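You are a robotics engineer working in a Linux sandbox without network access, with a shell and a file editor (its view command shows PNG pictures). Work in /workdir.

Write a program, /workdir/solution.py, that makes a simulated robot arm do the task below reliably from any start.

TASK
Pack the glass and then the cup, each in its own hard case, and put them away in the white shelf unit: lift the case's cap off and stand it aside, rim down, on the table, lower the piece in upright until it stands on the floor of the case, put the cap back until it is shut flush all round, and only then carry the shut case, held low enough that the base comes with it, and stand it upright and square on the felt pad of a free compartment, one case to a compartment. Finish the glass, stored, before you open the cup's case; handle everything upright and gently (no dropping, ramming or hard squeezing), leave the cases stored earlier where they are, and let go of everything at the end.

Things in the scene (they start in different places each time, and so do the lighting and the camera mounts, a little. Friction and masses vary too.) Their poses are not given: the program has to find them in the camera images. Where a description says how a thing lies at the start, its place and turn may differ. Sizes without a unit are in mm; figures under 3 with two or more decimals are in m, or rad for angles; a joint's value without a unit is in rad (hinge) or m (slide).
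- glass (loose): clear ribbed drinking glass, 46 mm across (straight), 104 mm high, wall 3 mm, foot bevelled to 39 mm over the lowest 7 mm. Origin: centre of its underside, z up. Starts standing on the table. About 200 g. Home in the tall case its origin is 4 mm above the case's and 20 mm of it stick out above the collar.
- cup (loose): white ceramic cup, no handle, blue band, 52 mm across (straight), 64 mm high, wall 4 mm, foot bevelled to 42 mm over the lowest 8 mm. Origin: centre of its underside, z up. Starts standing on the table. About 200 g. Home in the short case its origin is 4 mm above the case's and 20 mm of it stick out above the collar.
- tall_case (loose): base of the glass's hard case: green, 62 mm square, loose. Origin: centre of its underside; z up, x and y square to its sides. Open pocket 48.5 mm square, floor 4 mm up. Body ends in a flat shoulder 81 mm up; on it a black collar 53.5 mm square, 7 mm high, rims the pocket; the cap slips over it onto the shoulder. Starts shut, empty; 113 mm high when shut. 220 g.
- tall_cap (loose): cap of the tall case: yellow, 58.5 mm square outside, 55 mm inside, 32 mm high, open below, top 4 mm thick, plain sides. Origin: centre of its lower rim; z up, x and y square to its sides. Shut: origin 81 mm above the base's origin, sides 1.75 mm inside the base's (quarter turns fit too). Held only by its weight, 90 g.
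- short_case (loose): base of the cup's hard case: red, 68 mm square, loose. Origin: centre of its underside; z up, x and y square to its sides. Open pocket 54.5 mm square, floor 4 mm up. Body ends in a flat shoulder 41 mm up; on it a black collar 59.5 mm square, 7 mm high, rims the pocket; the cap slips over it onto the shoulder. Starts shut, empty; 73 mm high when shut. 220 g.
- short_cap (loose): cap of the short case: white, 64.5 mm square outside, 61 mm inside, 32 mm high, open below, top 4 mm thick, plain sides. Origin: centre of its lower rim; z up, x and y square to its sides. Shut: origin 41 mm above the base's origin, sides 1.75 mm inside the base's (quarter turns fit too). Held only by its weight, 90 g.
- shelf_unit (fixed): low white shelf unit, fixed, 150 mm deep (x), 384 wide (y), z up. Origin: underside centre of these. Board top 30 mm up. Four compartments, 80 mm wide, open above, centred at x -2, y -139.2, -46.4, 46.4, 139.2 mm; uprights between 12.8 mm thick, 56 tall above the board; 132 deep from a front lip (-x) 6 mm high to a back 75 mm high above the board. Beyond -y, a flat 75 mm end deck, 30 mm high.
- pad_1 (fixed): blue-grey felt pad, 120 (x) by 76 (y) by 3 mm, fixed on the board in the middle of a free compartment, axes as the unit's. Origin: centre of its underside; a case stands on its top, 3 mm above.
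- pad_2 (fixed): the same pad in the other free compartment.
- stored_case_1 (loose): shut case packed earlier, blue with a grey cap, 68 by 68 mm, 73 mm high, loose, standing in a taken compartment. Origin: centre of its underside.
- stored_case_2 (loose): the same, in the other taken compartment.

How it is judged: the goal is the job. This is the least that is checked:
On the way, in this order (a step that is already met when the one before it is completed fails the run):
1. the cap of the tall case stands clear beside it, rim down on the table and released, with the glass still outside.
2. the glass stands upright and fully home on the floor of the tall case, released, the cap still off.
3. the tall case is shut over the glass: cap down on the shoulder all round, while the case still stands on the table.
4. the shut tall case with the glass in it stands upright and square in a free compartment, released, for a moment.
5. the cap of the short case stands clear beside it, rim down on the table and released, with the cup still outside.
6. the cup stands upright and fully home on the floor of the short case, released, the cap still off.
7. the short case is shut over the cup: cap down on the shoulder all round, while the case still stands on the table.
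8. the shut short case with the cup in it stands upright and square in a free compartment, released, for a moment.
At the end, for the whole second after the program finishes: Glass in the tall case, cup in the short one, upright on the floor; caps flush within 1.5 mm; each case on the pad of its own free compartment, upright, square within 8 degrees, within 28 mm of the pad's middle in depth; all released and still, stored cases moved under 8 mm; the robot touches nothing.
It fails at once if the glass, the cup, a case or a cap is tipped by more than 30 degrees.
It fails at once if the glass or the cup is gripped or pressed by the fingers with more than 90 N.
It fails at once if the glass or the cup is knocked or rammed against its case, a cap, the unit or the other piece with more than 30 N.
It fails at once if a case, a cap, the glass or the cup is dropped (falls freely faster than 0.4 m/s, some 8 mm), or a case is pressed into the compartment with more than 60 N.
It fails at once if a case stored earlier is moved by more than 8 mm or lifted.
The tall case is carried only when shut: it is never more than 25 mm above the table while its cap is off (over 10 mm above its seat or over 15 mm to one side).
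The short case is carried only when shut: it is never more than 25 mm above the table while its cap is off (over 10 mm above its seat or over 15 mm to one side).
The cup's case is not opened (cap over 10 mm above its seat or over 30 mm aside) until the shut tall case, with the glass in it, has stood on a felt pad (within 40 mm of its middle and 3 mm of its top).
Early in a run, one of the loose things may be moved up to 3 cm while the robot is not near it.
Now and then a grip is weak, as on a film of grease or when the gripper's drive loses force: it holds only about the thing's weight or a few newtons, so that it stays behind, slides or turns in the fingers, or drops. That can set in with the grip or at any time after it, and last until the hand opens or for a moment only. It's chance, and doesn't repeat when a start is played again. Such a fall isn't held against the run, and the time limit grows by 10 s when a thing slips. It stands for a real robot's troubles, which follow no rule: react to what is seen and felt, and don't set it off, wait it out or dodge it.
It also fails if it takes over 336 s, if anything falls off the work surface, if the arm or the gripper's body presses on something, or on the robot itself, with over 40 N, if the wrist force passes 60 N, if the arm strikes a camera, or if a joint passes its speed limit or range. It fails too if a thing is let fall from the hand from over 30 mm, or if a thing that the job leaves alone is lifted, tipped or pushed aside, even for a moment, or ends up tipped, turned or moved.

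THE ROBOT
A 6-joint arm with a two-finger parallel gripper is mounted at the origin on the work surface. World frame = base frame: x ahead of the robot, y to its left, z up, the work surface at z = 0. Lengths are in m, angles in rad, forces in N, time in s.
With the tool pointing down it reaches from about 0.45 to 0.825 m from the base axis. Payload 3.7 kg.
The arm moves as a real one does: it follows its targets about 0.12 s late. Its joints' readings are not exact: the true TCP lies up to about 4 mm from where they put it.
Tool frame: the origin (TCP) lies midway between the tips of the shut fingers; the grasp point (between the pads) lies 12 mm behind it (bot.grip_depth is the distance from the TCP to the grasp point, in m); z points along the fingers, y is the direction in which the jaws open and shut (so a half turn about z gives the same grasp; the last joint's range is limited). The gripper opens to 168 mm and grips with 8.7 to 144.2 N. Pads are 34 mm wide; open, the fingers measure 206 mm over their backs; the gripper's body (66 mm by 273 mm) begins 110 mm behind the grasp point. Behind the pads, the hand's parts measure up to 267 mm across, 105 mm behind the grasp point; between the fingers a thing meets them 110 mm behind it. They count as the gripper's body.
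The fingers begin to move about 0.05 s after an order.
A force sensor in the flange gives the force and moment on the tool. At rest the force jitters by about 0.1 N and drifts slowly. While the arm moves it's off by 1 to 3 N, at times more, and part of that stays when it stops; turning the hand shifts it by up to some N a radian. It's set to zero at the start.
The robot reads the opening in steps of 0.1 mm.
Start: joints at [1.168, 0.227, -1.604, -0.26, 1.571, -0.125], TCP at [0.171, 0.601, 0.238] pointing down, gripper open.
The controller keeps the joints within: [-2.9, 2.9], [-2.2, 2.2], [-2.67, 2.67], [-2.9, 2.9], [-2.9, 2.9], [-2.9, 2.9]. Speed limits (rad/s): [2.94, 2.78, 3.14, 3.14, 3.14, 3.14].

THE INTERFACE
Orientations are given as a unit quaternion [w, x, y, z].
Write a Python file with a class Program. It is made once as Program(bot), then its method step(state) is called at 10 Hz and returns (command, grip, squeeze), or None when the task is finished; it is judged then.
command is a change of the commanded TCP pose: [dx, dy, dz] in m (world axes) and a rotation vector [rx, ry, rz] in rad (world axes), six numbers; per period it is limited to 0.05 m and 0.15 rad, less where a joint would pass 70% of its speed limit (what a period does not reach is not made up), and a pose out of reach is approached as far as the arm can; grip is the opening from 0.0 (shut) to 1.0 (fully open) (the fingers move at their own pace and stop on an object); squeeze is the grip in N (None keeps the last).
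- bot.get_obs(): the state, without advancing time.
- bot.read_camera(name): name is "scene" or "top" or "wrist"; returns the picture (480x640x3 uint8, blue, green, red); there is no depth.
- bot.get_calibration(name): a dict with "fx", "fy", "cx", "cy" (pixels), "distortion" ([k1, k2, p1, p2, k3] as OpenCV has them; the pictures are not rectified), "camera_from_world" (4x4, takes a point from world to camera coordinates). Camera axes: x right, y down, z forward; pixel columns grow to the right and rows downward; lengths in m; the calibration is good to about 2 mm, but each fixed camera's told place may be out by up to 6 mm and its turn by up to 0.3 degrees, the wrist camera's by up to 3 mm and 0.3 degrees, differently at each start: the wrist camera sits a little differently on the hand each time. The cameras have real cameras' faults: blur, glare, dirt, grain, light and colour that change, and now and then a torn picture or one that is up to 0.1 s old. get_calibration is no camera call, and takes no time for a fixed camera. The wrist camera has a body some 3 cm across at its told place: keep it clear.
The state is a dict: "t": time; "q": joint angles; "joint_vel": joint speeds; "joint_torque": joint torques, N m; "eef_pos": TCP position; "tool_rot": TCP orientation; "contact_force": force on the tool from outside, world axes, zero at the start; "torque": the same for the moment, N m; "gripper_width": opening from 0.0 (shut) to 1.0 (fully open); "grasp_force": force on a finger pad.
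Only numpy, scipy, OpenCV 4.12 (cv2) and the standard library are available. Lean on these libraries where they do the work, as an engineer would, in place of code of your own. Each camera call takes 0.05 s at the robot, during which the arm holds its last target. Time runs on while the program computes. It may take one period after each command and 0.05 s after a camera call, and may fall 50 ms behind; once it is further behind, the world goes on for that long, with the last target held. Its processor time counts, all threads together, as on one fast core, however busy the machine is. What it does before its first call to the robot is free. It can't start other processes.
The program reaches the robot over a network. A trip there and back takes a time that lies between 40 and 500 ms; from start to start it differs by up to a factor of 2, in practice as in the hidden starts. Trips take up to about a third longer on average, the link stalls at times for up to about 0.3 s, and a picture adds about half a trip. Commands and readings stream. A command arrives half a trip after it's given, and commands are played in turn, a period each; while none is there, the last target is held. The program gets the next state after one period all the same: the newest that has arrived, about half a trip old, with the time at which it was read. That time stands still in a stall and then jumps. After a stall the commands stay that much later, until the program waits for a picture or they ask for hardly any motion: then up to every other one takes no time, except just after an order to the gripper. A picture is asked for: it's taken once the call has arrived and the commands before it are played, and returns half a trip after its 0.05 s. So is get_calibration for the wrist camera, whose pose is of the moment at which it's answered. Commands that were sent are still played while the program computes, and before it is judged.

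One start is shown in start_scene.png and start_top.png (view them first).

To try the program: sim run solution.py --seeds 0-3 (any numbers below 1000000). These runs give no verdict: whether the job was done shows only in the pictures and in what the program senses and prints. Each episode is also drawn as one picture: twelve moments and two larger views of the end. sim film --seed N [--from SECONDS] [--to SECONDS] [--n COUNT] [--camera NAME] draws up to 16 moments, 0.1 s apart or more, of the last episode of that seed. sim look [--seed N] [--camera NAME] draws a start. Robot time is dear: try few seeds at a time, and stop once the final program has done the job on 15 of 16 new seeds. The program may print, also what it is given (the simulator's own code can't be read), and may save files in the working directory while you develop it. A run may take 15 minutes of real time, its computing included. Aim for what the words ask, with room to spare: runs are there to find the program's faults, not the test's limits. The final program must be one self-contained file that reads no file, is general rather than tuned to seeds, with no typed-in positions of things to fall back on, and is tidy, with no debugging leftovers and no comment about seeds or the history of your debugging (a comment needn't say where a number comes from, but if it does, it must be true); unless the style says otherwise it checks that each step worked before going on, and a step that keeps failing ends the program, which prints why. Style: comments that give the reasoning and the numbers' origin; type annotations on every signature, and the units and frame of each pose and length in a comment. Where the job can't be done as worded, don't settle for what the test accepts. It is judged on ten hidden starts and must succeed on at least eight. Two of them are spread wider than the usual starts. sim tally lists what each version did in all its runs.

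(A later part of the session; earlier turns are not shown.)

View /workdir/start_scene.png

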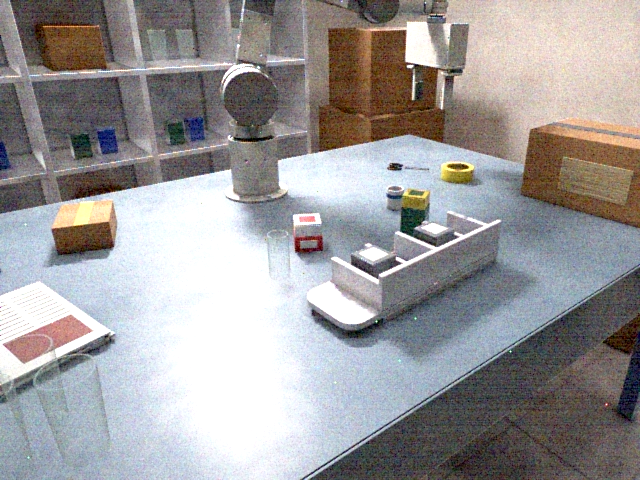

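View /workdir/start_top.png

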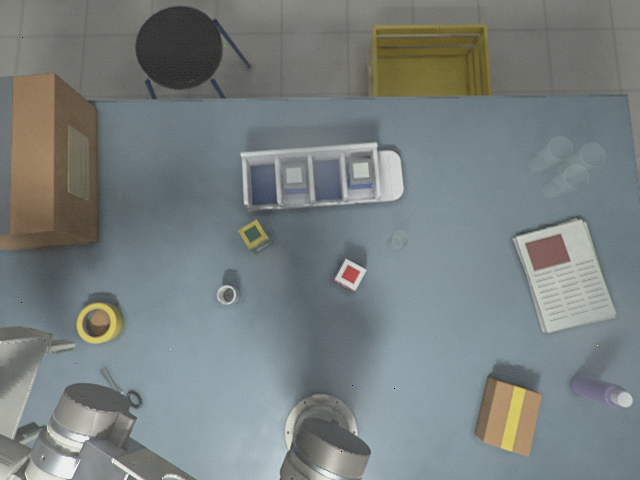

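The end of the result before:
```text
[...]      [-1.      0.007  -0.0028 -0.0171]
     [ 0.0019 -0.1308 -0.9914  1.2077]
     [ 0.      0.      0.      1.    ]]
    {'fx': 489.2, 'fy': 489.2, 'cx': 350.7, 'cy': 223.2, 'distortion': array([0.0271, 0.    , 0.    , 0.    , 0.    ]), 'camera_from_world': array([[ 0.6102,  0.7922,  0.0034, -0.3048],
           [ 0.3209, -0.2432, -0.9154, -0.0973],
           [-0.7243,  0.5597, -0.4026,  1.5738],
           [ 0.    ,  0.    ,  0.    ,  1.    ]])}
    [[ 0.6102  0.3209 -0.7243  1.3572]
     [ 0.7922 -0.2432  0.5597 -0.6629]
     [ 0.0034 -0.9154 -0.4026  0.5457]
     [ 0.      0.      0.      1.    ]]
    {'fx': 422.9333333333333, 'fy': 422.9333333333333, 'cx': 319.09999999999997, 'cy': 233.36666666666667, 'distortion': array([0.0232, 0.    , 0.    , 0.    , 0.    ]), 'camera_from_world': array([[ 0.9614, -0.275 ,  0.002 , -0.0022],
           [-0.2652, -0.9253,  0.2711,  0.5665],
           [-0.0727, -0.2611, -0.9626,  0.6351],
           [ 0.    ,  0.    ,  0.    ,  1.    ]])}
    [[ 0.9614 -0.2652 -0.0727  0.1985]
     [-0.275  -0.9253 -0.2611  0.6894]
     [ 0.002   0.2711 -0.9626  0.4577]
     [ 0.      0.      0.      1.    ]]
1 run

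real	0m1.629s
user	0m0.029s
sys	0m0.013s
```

```bash
cd /workdir; sed -i 's/,np.pi),(/,0),(/g; s/\.16\],np.pi)/.16],0)/' ex1.py; sed -i 's/(\[.55,-.3,.16\],0)/([.45,-.36,.16],0)/' ex1.py; time sim run ex1.py --seeds 0; python3 -c "
import cv2,numpy as np
im=[cv2.imread(f'd/e{i}.png') for i in (4,7,10,13,16,19,21,25)]
cv2.imwrite('m.png',np.vstack([np.hstack(im[0:2]),np.hstack(im[2:4]),np.hstack(im[4:6]),np.hstack(im[6:8])]))"
```

View /workdir/m.png

```text
seed 0: ran (30.49 s)
  peaks (forces smoothed over 0.04 s; joint_speed as a share of its limit): {'wrist_N': 0.79, 'joint_speed': 0.17}
  printed:
    ['PlanningError', 'get_calibration', 'get_obs', 'grip_depth', 'read_camera'] 0.0115
    {'t': 0.0, 'q': array([ 1.1679,  0.2272, -1.6049, -0.2595,  1.5708, -0.1251]), 'joint_vel': array([ 0.0017, -0.0011, -0.0037, -0.0016, -0.0033, -0.0004]), 'joint_torque': array([  0.0082, -44.7152,  33.6607,  -8.7965,  -0.0096,   0.0038]), 'eef_pos': array([0.1712, 0.6006, 0.2376]), 'tool_rot': array([ 0.0005,  0.7982,  0.6024, -0.0008]), 'contact_force': array([0., 0., 0.]), 'torque': array([-0.0001, -0.0012,  0.0007]), 'grasp_force': 0.0, 'gripper_width': 1.0003154386382576}
    [[ 0.2742  0.9617 -0.0007]
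     [ 0.9617 -0.2742 -0.0017]
     [-0.0018 -0.0002 -1.    ]]
    top 0.0 0.1 0.1
    {'fx': 415.0733333333333, 'fy': 415.0733333333333, 'cx': 319.5, 'cy': 239.5, 'distortion': array([-0.,  0.,  0.,  0.,  0.]), 'camera_from_world': array([[-0.0073, -1.    ,  0.0019, -0.0167],
           [-0.9914,  0.007 , -0.1308,  0.523 ],
           [ 0.1308, -0.0028, -0.9914,  1.1492],
           [ 0.    ,  0.    ,  0.    ,  1.    ]])}
    [[-0.0073 -0.9914  0.1308  0.3681]
     [-1.      0.007  -0.0028 -0.0171]
     [ 0.0019 -0.1308 -0.9914  1.2077]
     [ 0.      0.      0.      1.    ]]
    scene 0.1 0.2333 0.2333
    {'fx': 489.2, 'fy': 489.2, 'cx': 350.7, 'cy': 223.2, 'distortion': array([0.0271, 0.    , 0.    , 0.    , 0.    ]), 'camera_from_world': array([[ 0.6102,  0.7922,  0.0034, -0.3048],
           [ 0.3209, -0.2432, -0.9154, -0.0973],
           [-0.7243,  0.5597, -0.4026,  1.5738],
           [ 0.    ,  0.    ,  0.    ,  1.    ]])}
    [[ 0.6102  0.3209 -0.7243  1.3572]
     [ 0.7922 -0.2432  0.5597 -0.6629]
     [ 0.0034 -0.9154 -0.4026  0.5457]
     [ 0.      0.      0.      1.    ]]
    wrist 0.2333 0.3583 0.4083
    [[-0.0008 -0.9631 -0.2693  0.0925]
     [ 1.     -0.0013  0.0019  0.0019]
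     [-0.0022 -0.2693  0.9631 -0.2203]
     [ 0.      0.      0.      1.    ]]
    {'fx': 422.9333333333333, 'fy': 422.9333333333333, 'cx': 319.09999999999997, 'cy': 233.36666666666667, 'distortion': array([0.0232, 0.    , 0.    , 0.    , 0.    ]), 'camera_from_world': array([[ 0.9614, -0.275 ,  0.002 , -0.0022],
           [-0.2652, -0.9253,  0.2711,  0.5665],
           [-0.0727, -0.2611, -0.9626,  0.6351],
           [ 0.    ,  0.    ,  0.    ,  1.    ]])}
    [[ 0.9614 -0.2652 -0.0727  0.1985]
     [-0.275  -0.9253 -0.2611  0.6894]
     [ 0.002   0.2711 -0.9626  0.4577]
     [ 0.      0.      0.      1.    ]]
    at 4.4083 [0.0002 0.0005 0.001 ] [ 0.4074  0.0943 -1.7206 -0.2458  1.5698  0.4074] [ 6.9316 -7.5026 -0.4525] [-0.2655 -0.2104 -0.0853] 1.0003154386382576
    wrist 4.4083 4.5417 4.5917
    [[-0.0008 -0.9631 -0.2693  0.0925]
     [ 1.     -0.0014  0.0019  0.0019]
     [-0.0022 -0.2693  0.9631 -0.2203]
     [ 0.      0.      0.      1.    ]]
    scene 4.5917 4.725 4.725
    top 4.725 4.85 4.85
    at 8.85 [0.0002 0.0005 0.0009] [-0.1415 -0.0054 -1.8253 -0.2509  1.571  -0.1414] [ 7.438  -7.7974 -0.0479] [-0.2579 -0.2382 -0.0872] 1.0003154386382576
    wrist 8.85 8.9833 9.0333
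    [[-0.0008 -0.9631 -0.2693  0.0925]
     [ 1.     -0.0013  0.0019  0.0019]
     [-0.0022 -0.2693  0.9631 -0.2203]
     [ 0.      0.      0.      1.    ]]
    scene 9.0333 9.1583 9.1583
    top 9.1583 9.2917 9.2917
    at 13.2917 [0.0002 0.0005 0.0009] [-0.6238  0.2206 -1.5735 -0.225   1.5718 -0.6238] [ 7.2904 -7.7001 -0.0541] [-0.2553 -0.2593 -0.0837] 1.0003154386382576
    wrist 13.2917 13.4333 13.4917
    [[-0.0007 -0.9631 -0.2693  0.0925]
     [ 1.     -0.0013  0.0019  0.0018]
     [-0.0022 -0.2693  0.9631 -0.2203]
     [ 0.      0.      0.      1.    ]]
    scene 13.4917 13.6167 13.6167
    top 13.6167 13.75 13.75
    at 17.75 [0.0002 0.0004 0.001 ] [-0.2353  0.6282 -0.9929 -0.0523  1.5708 -0.2352] [ 7.083  -8.5219 -0.5707] [-0.2908 -0.2399 -0.0972] 1.0003154386382576
    wrist 17.75 17.8917 17.9417
    [[-0.0008 -0.9631 -0.2693  0.0925]
     [ 1.     -0.0013  0.0019  0.0019]
     [-0.0022 -0.2693  0.9631 -0.2203]
     [ 0.      0.      0.      1.    ]]
    scene 17.9417 18.075 18.075
    top 18.075 18.2083 18.2083
    at 22.2083 [0.0002 0.0005 0.0009] [-0.8103  0.1781 -1.9236 -0.5324  1.5721 -0.8104] [ 7.4416 -7.4298  0.0052] [-0.249  -0.2538 -0.0903] 1.0003154386382576
    wrist 22.2083 22.3417 22.3917
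    [[-0.0007 -0.9631 -0.2693  0.0925]
     [ 1.     -0.0013  0.0019  0.0019]
     [-0.0022 -0.2693  0.9631 -0.2203]
     [ 0.      0.      0.      1.    ]]
    scene 22.3917 22.525 22.525
    top 22.525 22.65 22.65
    at 23.95 [0.0002 0.0005 0.0009] [-0.8103  0.1781 -1.9236 -0.5323  1.5722 -0.8104] [ 7.4142 -7.3075  0.0396] [-0.2399 -0.2506 -0.0944] 0.6003451970003572
    wrist 23.95 24.0833 24.1333
    [[-0.0008 -0.9631 -0.2693  0.0925]
     [ 1.     -0.0014  0.0019  0.0019]
     [-0.0022 -0.2693  0.9631 -0.2203]
     [ 0.      0.      0.      1.    ]]
    scene 24.1333 24.2667 24.2667
    at 25.5667 [0.0002 0.0005 0.0009] [-0.8103  0.1781 -1.9236 -0.5323  1.5721 -0.8104] [ 7.3475 -7.4679 -0.2305] [-0.2444 -0.2703 -0.0947] 0.3999702416379003
    wrist 25.5667 25.7 25.75
    [[-0.0008 -0.9631 -0.2693  0.0925]
     [ 1.     -0.0014  0.0019  0.0019]
     [-0.0022 -0.2693  0.9631 -0.2203]
     [ 0.      0.      0.      1.    ]]
    scene 25.75 25.875 25.875
    at 27.175 [0.0002 0.0005 0.0009] [-0.8104  0.1781 -1.9236 -0.5323  1.5721 -0.8104] [ 7.2812 -7.4014  0.0261] [-0.2395 -0.2456 -0.068 ] 0.3001725985001786
    wrist 27.175 27.3333 27.3833
    [[-0.0008 -0.9631 -0.2693  0.0925]
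     [ 1.     -0.0013  0.0019  0.0019]
     [-0.0021 -0.2693  0.9631 -0.2203]
     [ 0.      0.      0.      1.    ]]
    scene 27.3833 27.5083 27.5083
    at 28.8083 [0.0002 0.0005 0.0009] [-0.8104  0.1781 -1.9236 -0.5323  1.5721 -0.8104] [ 7.294  -7.2856  0.1927] [-0.2483 -0.2579 -0.1026] 0.0023390072610403522
    wrist 28.8083 28.9833 29.0333
    [[-0.0008 -0.9631 -0.2692  0.0925]
     [ 1.     -0.0014  0.0019  0.0019]
     [-0.0022 -0.2692  0.9631 -0.2204]
     [ 0.      0.      0.      1.    ]]
    scene 29.0333 29.1667 29.1667
seed 0 drawn, picture: /workdir/pics/film_2_0.png
1 run

real	0m40.499s
user	0m0.039s
sys	0m0.021s
```

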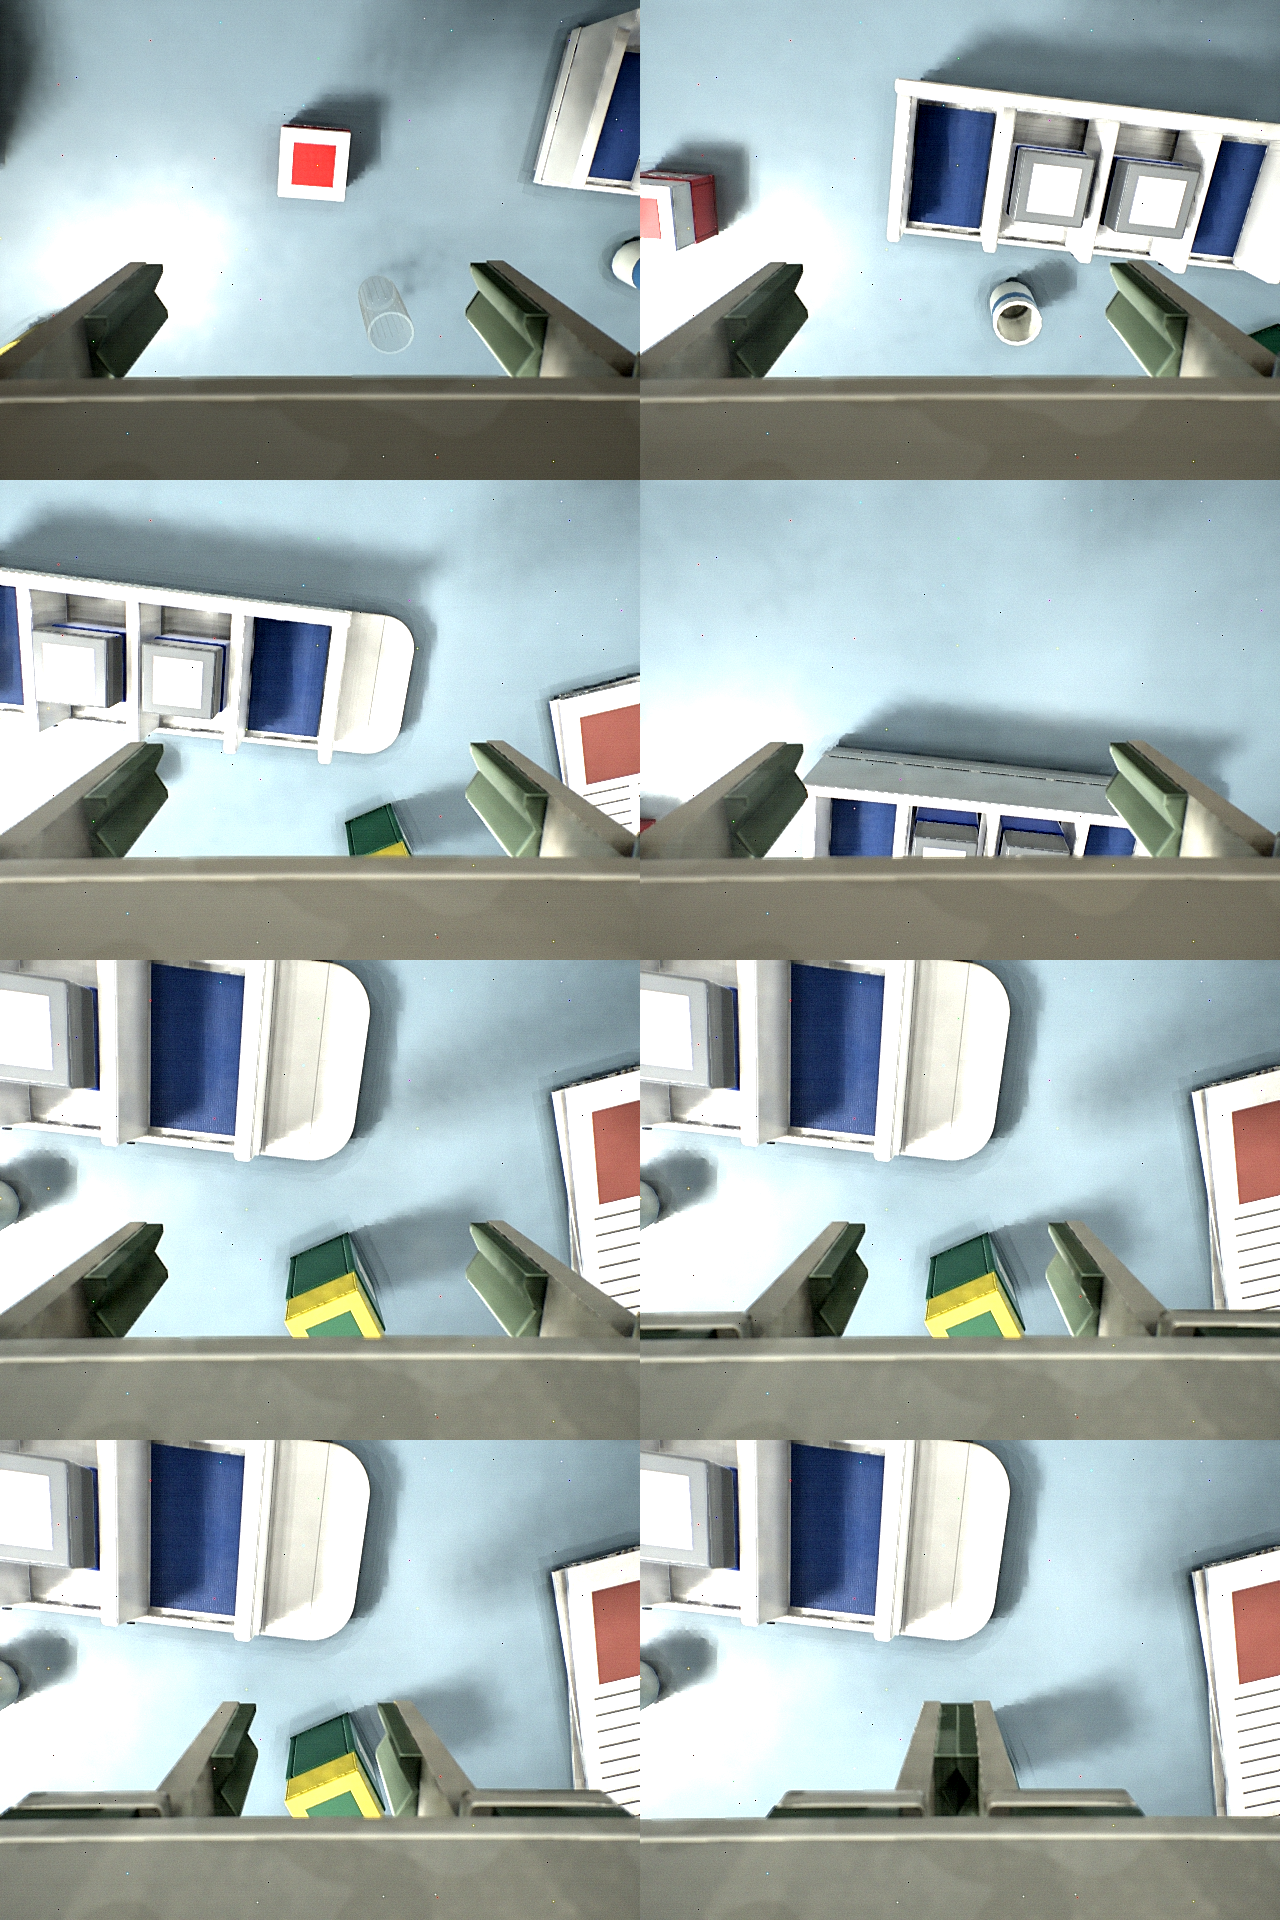

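```bash
cd /workdir; cat > ex2.py <<'E'
import numpy as np, pickle, os
class Program:
    def __init__(s,bot): s.bot=bot
    def step(s,st):
        b=s.bot; d={}
        for n,k in (('top',6),('scene',4),('wrist',1)):
            d[n]=([b.read_camera(n) for i in range(k)],b.get_calibration(n))
        d['obs']=b.get_obs()
        import time
        i=0
        while os.path.exists(f'd/top{i}.pkl'): i+=1
        pickle.dump(d,open(f'd/top{i}.pkl','wb')); print(i,d['obs']['t'],d['top'][1]['fx'],d['wrist'][1]['fx'],d['wrist'][1]['cx'],d['wrist'][1]['distortion'])
E
for s in $(seq 0 19); do sim run ex2.py --seeds $s | sed -n 4p; done
python3 -c "
import cv2,numpy as np,pickle
im=[]
for i in range(20):
    d=pickle.load(open(f'd/top{i}.pkl','rb')); im.append(np.mean(d['top'][0],0).astype('u1')[100:380,100:560])
cv2.imwrite('m.png',np.vstack([np.hstack(im[i:i+4]) for i in range(0,20,4)]))
a=cv2.imread('d/e21.png')[240:400,200:480];b=cv2.imread('d/e25.png')[240:400,200:480];c=cv2.imread('d/e4.png')[240:400,320:600];e=cv2.imread('d/e7.png')[240:400,320:600]
cv2.imwrite('m2.png',cv2.resize(np.vstack([np.hstack([a,b]),np.hstack([c,e])]),None,fx=3,fy=3,interpolation=cv2.INTER_CUBIC))"
```

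View /workdir/m.png

View /workdir/m2.png

```text
    0 1.4333 415.0733333333333 422.9333333333333 319.09999999999997 [0.0232 0.     0.     0.     0.    ]
    1 1.8583 415.0733333333333 422.9333333333333 319.09999999999997 [0.0232 0.     0.     0.     0.    ]
    2 1.8083 415.0733333333333 422.9333333333333 319.09999999999997 [0.0232 0.     0.     0.     0.    ]
    3 1.775 415.0733333333333 422.9333333333333 319.09999999999997 [0.0232 0.     0.     0.     0.    ]
    4 1.8333 415.0733333333333 422.9333333333333 319.09999999999997 [0.0232 0.     0.     0.     0.    ]
    5 1.325 415.0733333333333 422.9333333333333 319.09999999999997 [0.0232 0.     0.     0.     0.    ]
    6 1.4083 415.0733333333333 422.9333333333333 319.09999999999997 [0.0232 0.     0.     0.     0.    ]
    7 1.9333 415.0733333333333 422.9333333333333 319.09999999999997 [0.0232 0.     0.     0.     0.    ]
    8 1.4917 415.0733333333333 422.9333333333333 319.09999999999997 [0.0232 0.     0.     0.     0.    ]
    9 1.3167 415.0733333333333 422.9333333333333 319.09999999999997 [0.0232 0.     0.     0.     0.    ]
    10 1.7167 415.0733333333333 422.9333333333333 319.09999999999997 [0.0232 0.     0.     0.     0.    ]
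    11 1.6833 415.0733333333333 422.9333333333333 319.09999999999997 [0.0232 0.     0.     0.     0.    ]
    12 1.8417 415.0733333333333 422.9333333333333 319.09999999999997 [0.0232 0.     0.     0.     0.    ]
    13 1.625 415.0733333333333 422.9333333333333 319.09999999999997 [0.0232 0.     0.     0.     0.    ]
    14 1.4417 415.0733333333333 422.9333333333333 319.09999999999997 [0.0232 0.     0.     0.     0.    ]
    15 1.6583 415.0733333333333 422.9333333333333 319.09999999999997 [0.0232 0.     0.     0.     0.    ]
    16 1.4667 415.0733333333333 422.9333333333333 319.09999999999997 [0.0232 0.     0.     0.     0.    ]
    17 1.725 415.0733333333333 422.9333333333333 319.09999999999997 [0.0232 0.     0.     0.     0.    ]
    18 1.5833 415.0733333333333 422.9333333333333 319.09999999999997 [0.0232 0.     0.     0.     0.    ]
    19 1.8333 415.0733333333333 422.9333333333333 319.09999999999997 [0.0232 0.     0.     0.     0.    ]
```

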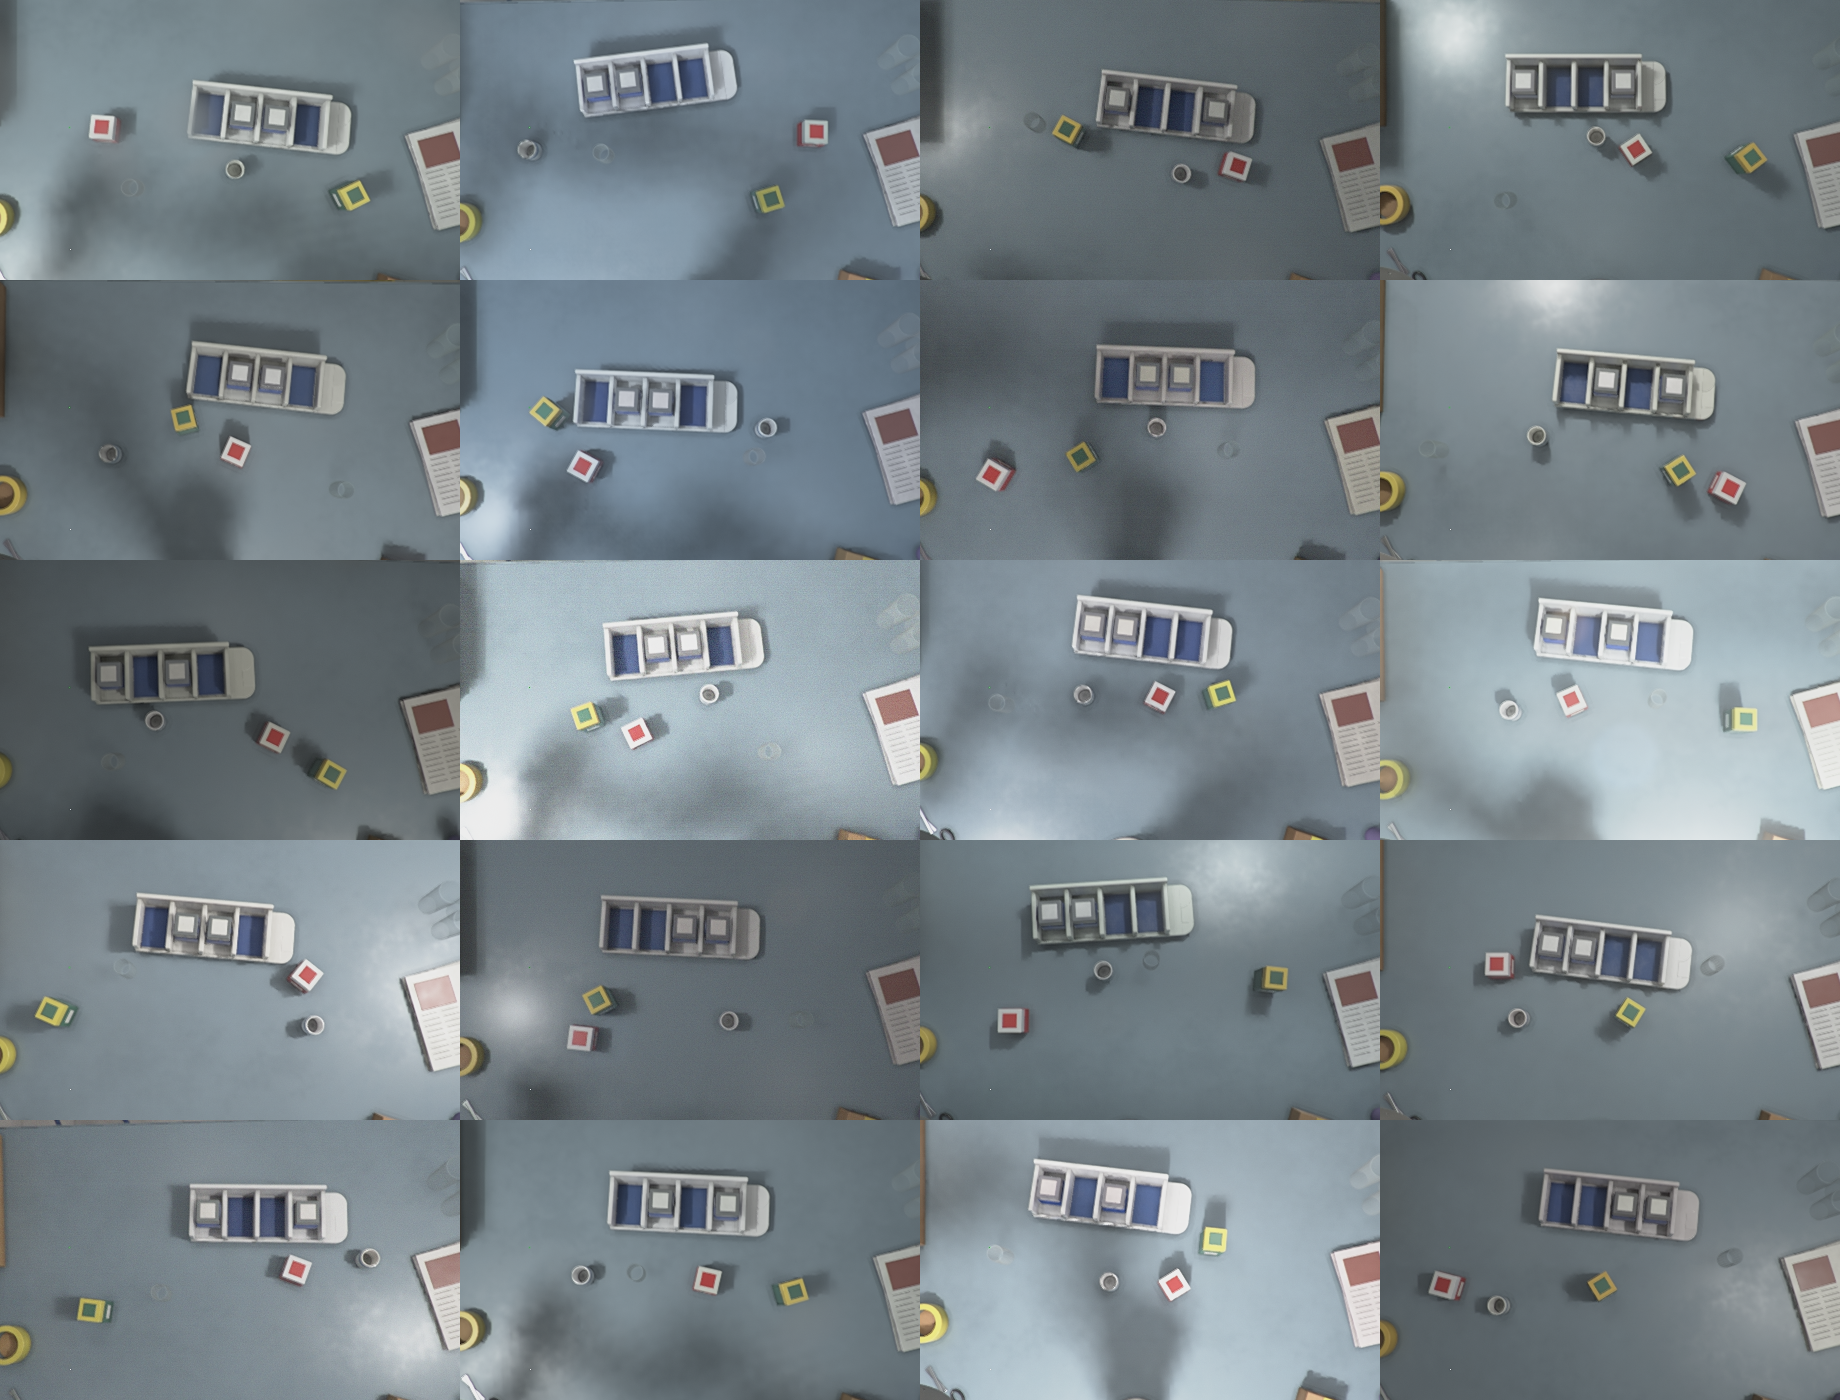

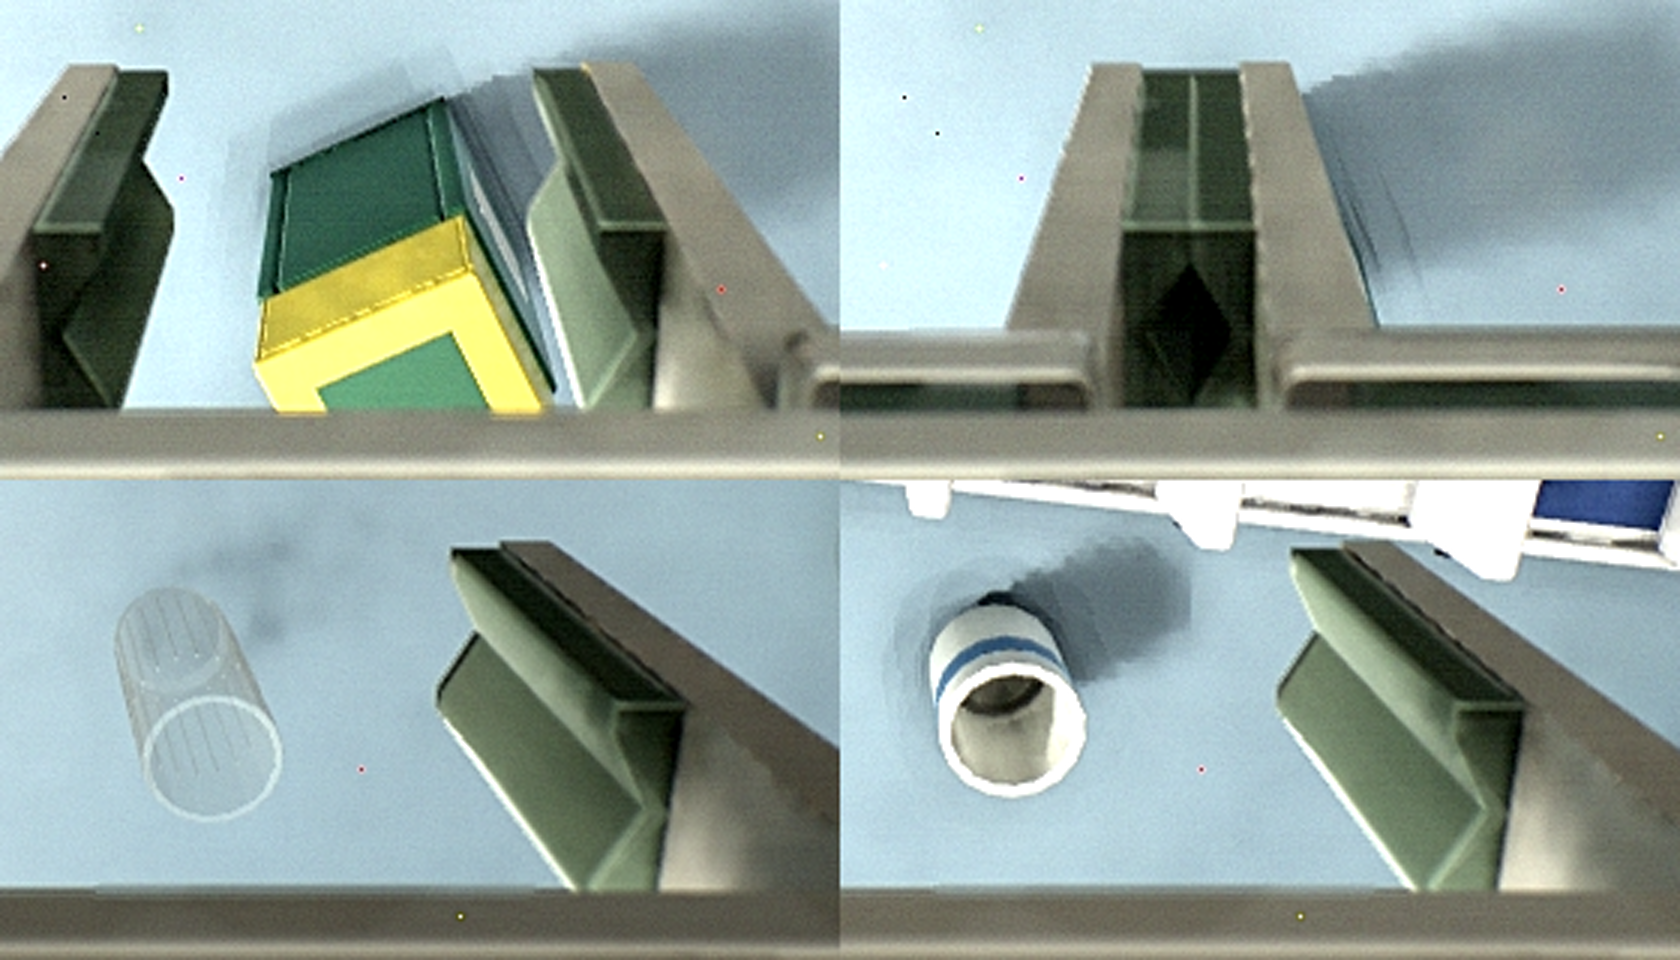

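```bash
cd /workdir; cat > t1.py <<'E'
import cv2,numpy as np,pickle,time
from scipy.spatial.transform import Rotation as R
def rot2(a): return np.array([[np.cos(a),-np.sin(a)],[np.sin(a),np.cos(a)]])
def plan(img,c,xy,yaw,z,half,step):
    n=(np.round(np.array(half)/step).astype(int))
    A=np.zeros((4,3)); A[:2,:2]=rot2(yaw)*step; A[:2,2]=xy-rot2(yaw)@(n*step); A[2,2]=z; A[3,2]=1
    M=np.array(c['camera_from_world'])[:3]@A
    K=np.array([[c['fx'],0,c['cx']],[0,c['fy'],c['cy']],[0,0,1]])
    mx,my=cv2.initUndistortRectifyMap(K,np.array(c['distortion']),np.linalg.inv(M),np.eye(3),tuple(int(v) for v in 2*n+1),cv2.CV_32FC1)
    return cv2.remap(img,mx,my,cv2.INTER_CUBIC,borderMode=cv2.BORDER_REPLICATE)
if __name__=='__main__':
    out=[]
    for i in range(20):
        d=pickle.load(open(f'd/top{i}.pkl','rb')); im=np.mean(d['top'][0],0).astype('f4'); c=d['top'][1]
        p=plan(im,c,np.array([.55,0]),0,.104,(.35,.6),.002)
        g=np.log(p.mean(2)+10); r=cv2.GaussianBlur(g,(0,0),.7)-cv2.GaussianBlur(g,(0,0),2.5)
        out.append(np.clip(128+r.T[::-1,::-1]*2500,0,255).astype('u1'))
    cv2.imwrite('m.png',np.vstack([np.hstack(out[i:i+3]) for i in range(0,18,3)]))
    log,pics=pickle.load(open('d/ex1.pkl','rb'))
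    n,im,c,o=pics[6]
    cv2.imwrite('m2.png',np.vstack([plan(im,c,np.array([.68,-.12]),np.pi/2-.1,z,(.3,.11),.0005) for z in (.033,.086,.105)]))
E
python3 t1.py
```

View /workdir/m.png

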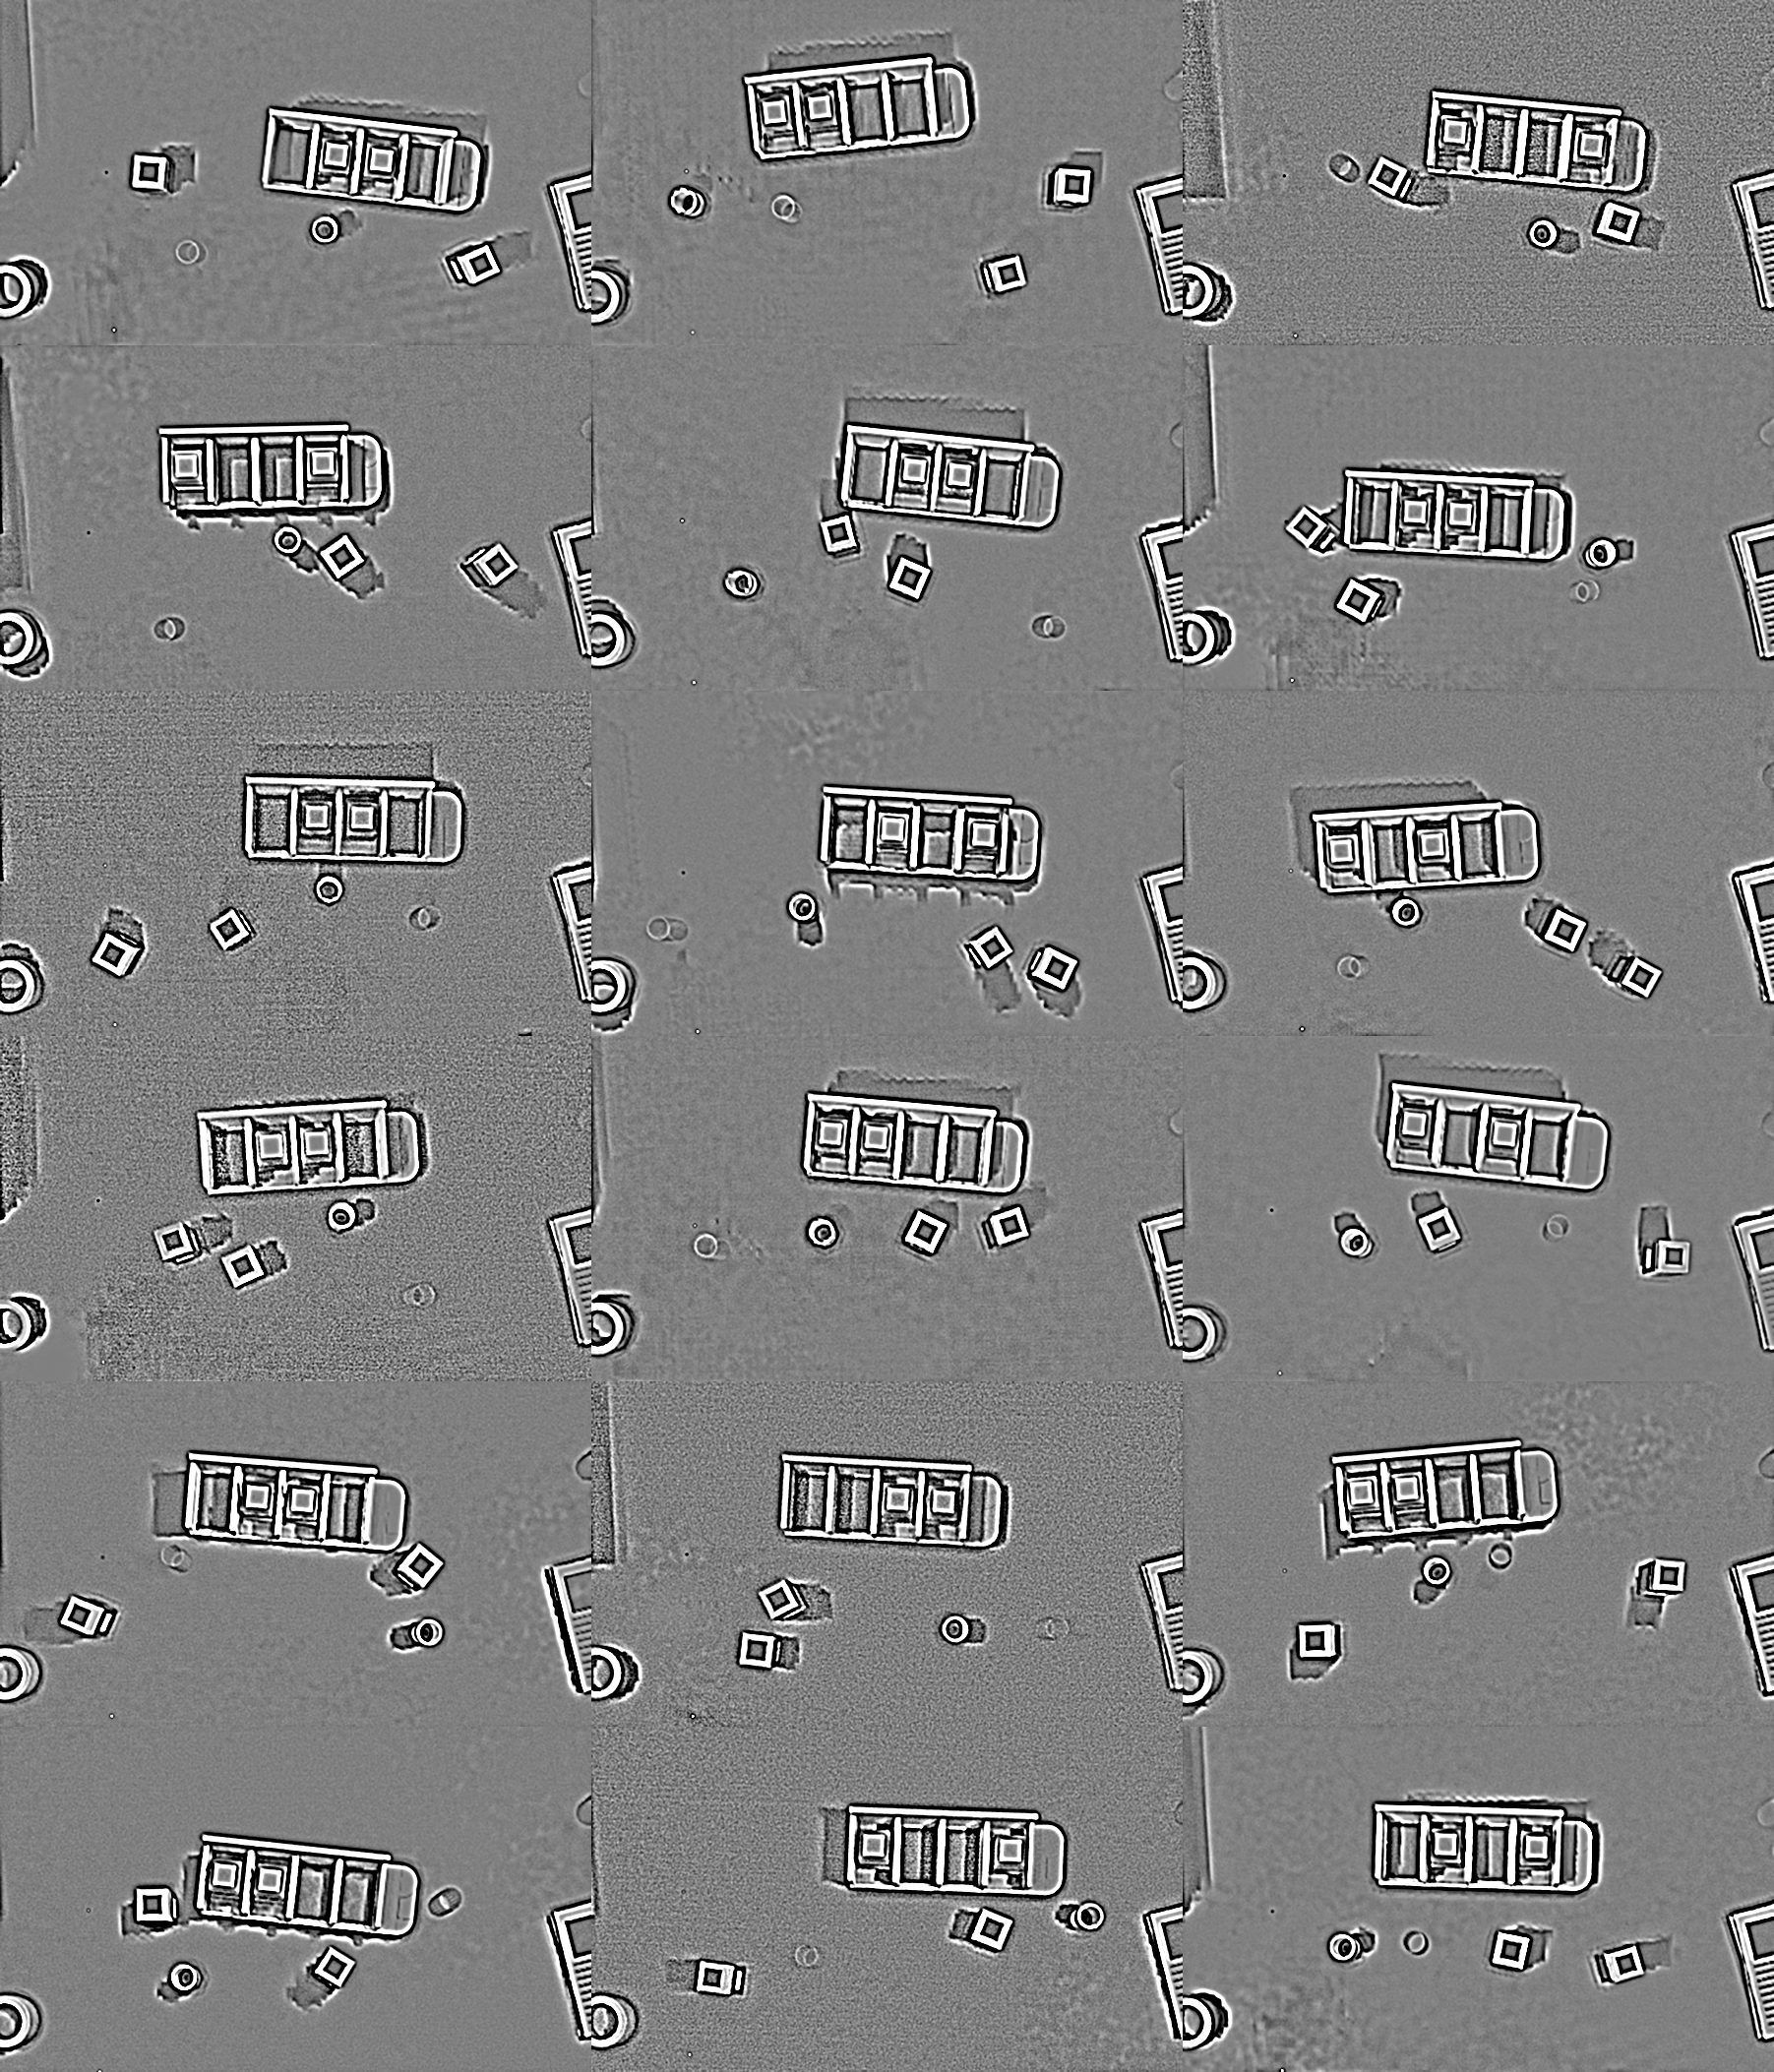

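View /workdir/m2.png

View /workdir/pics/film_2_0.png

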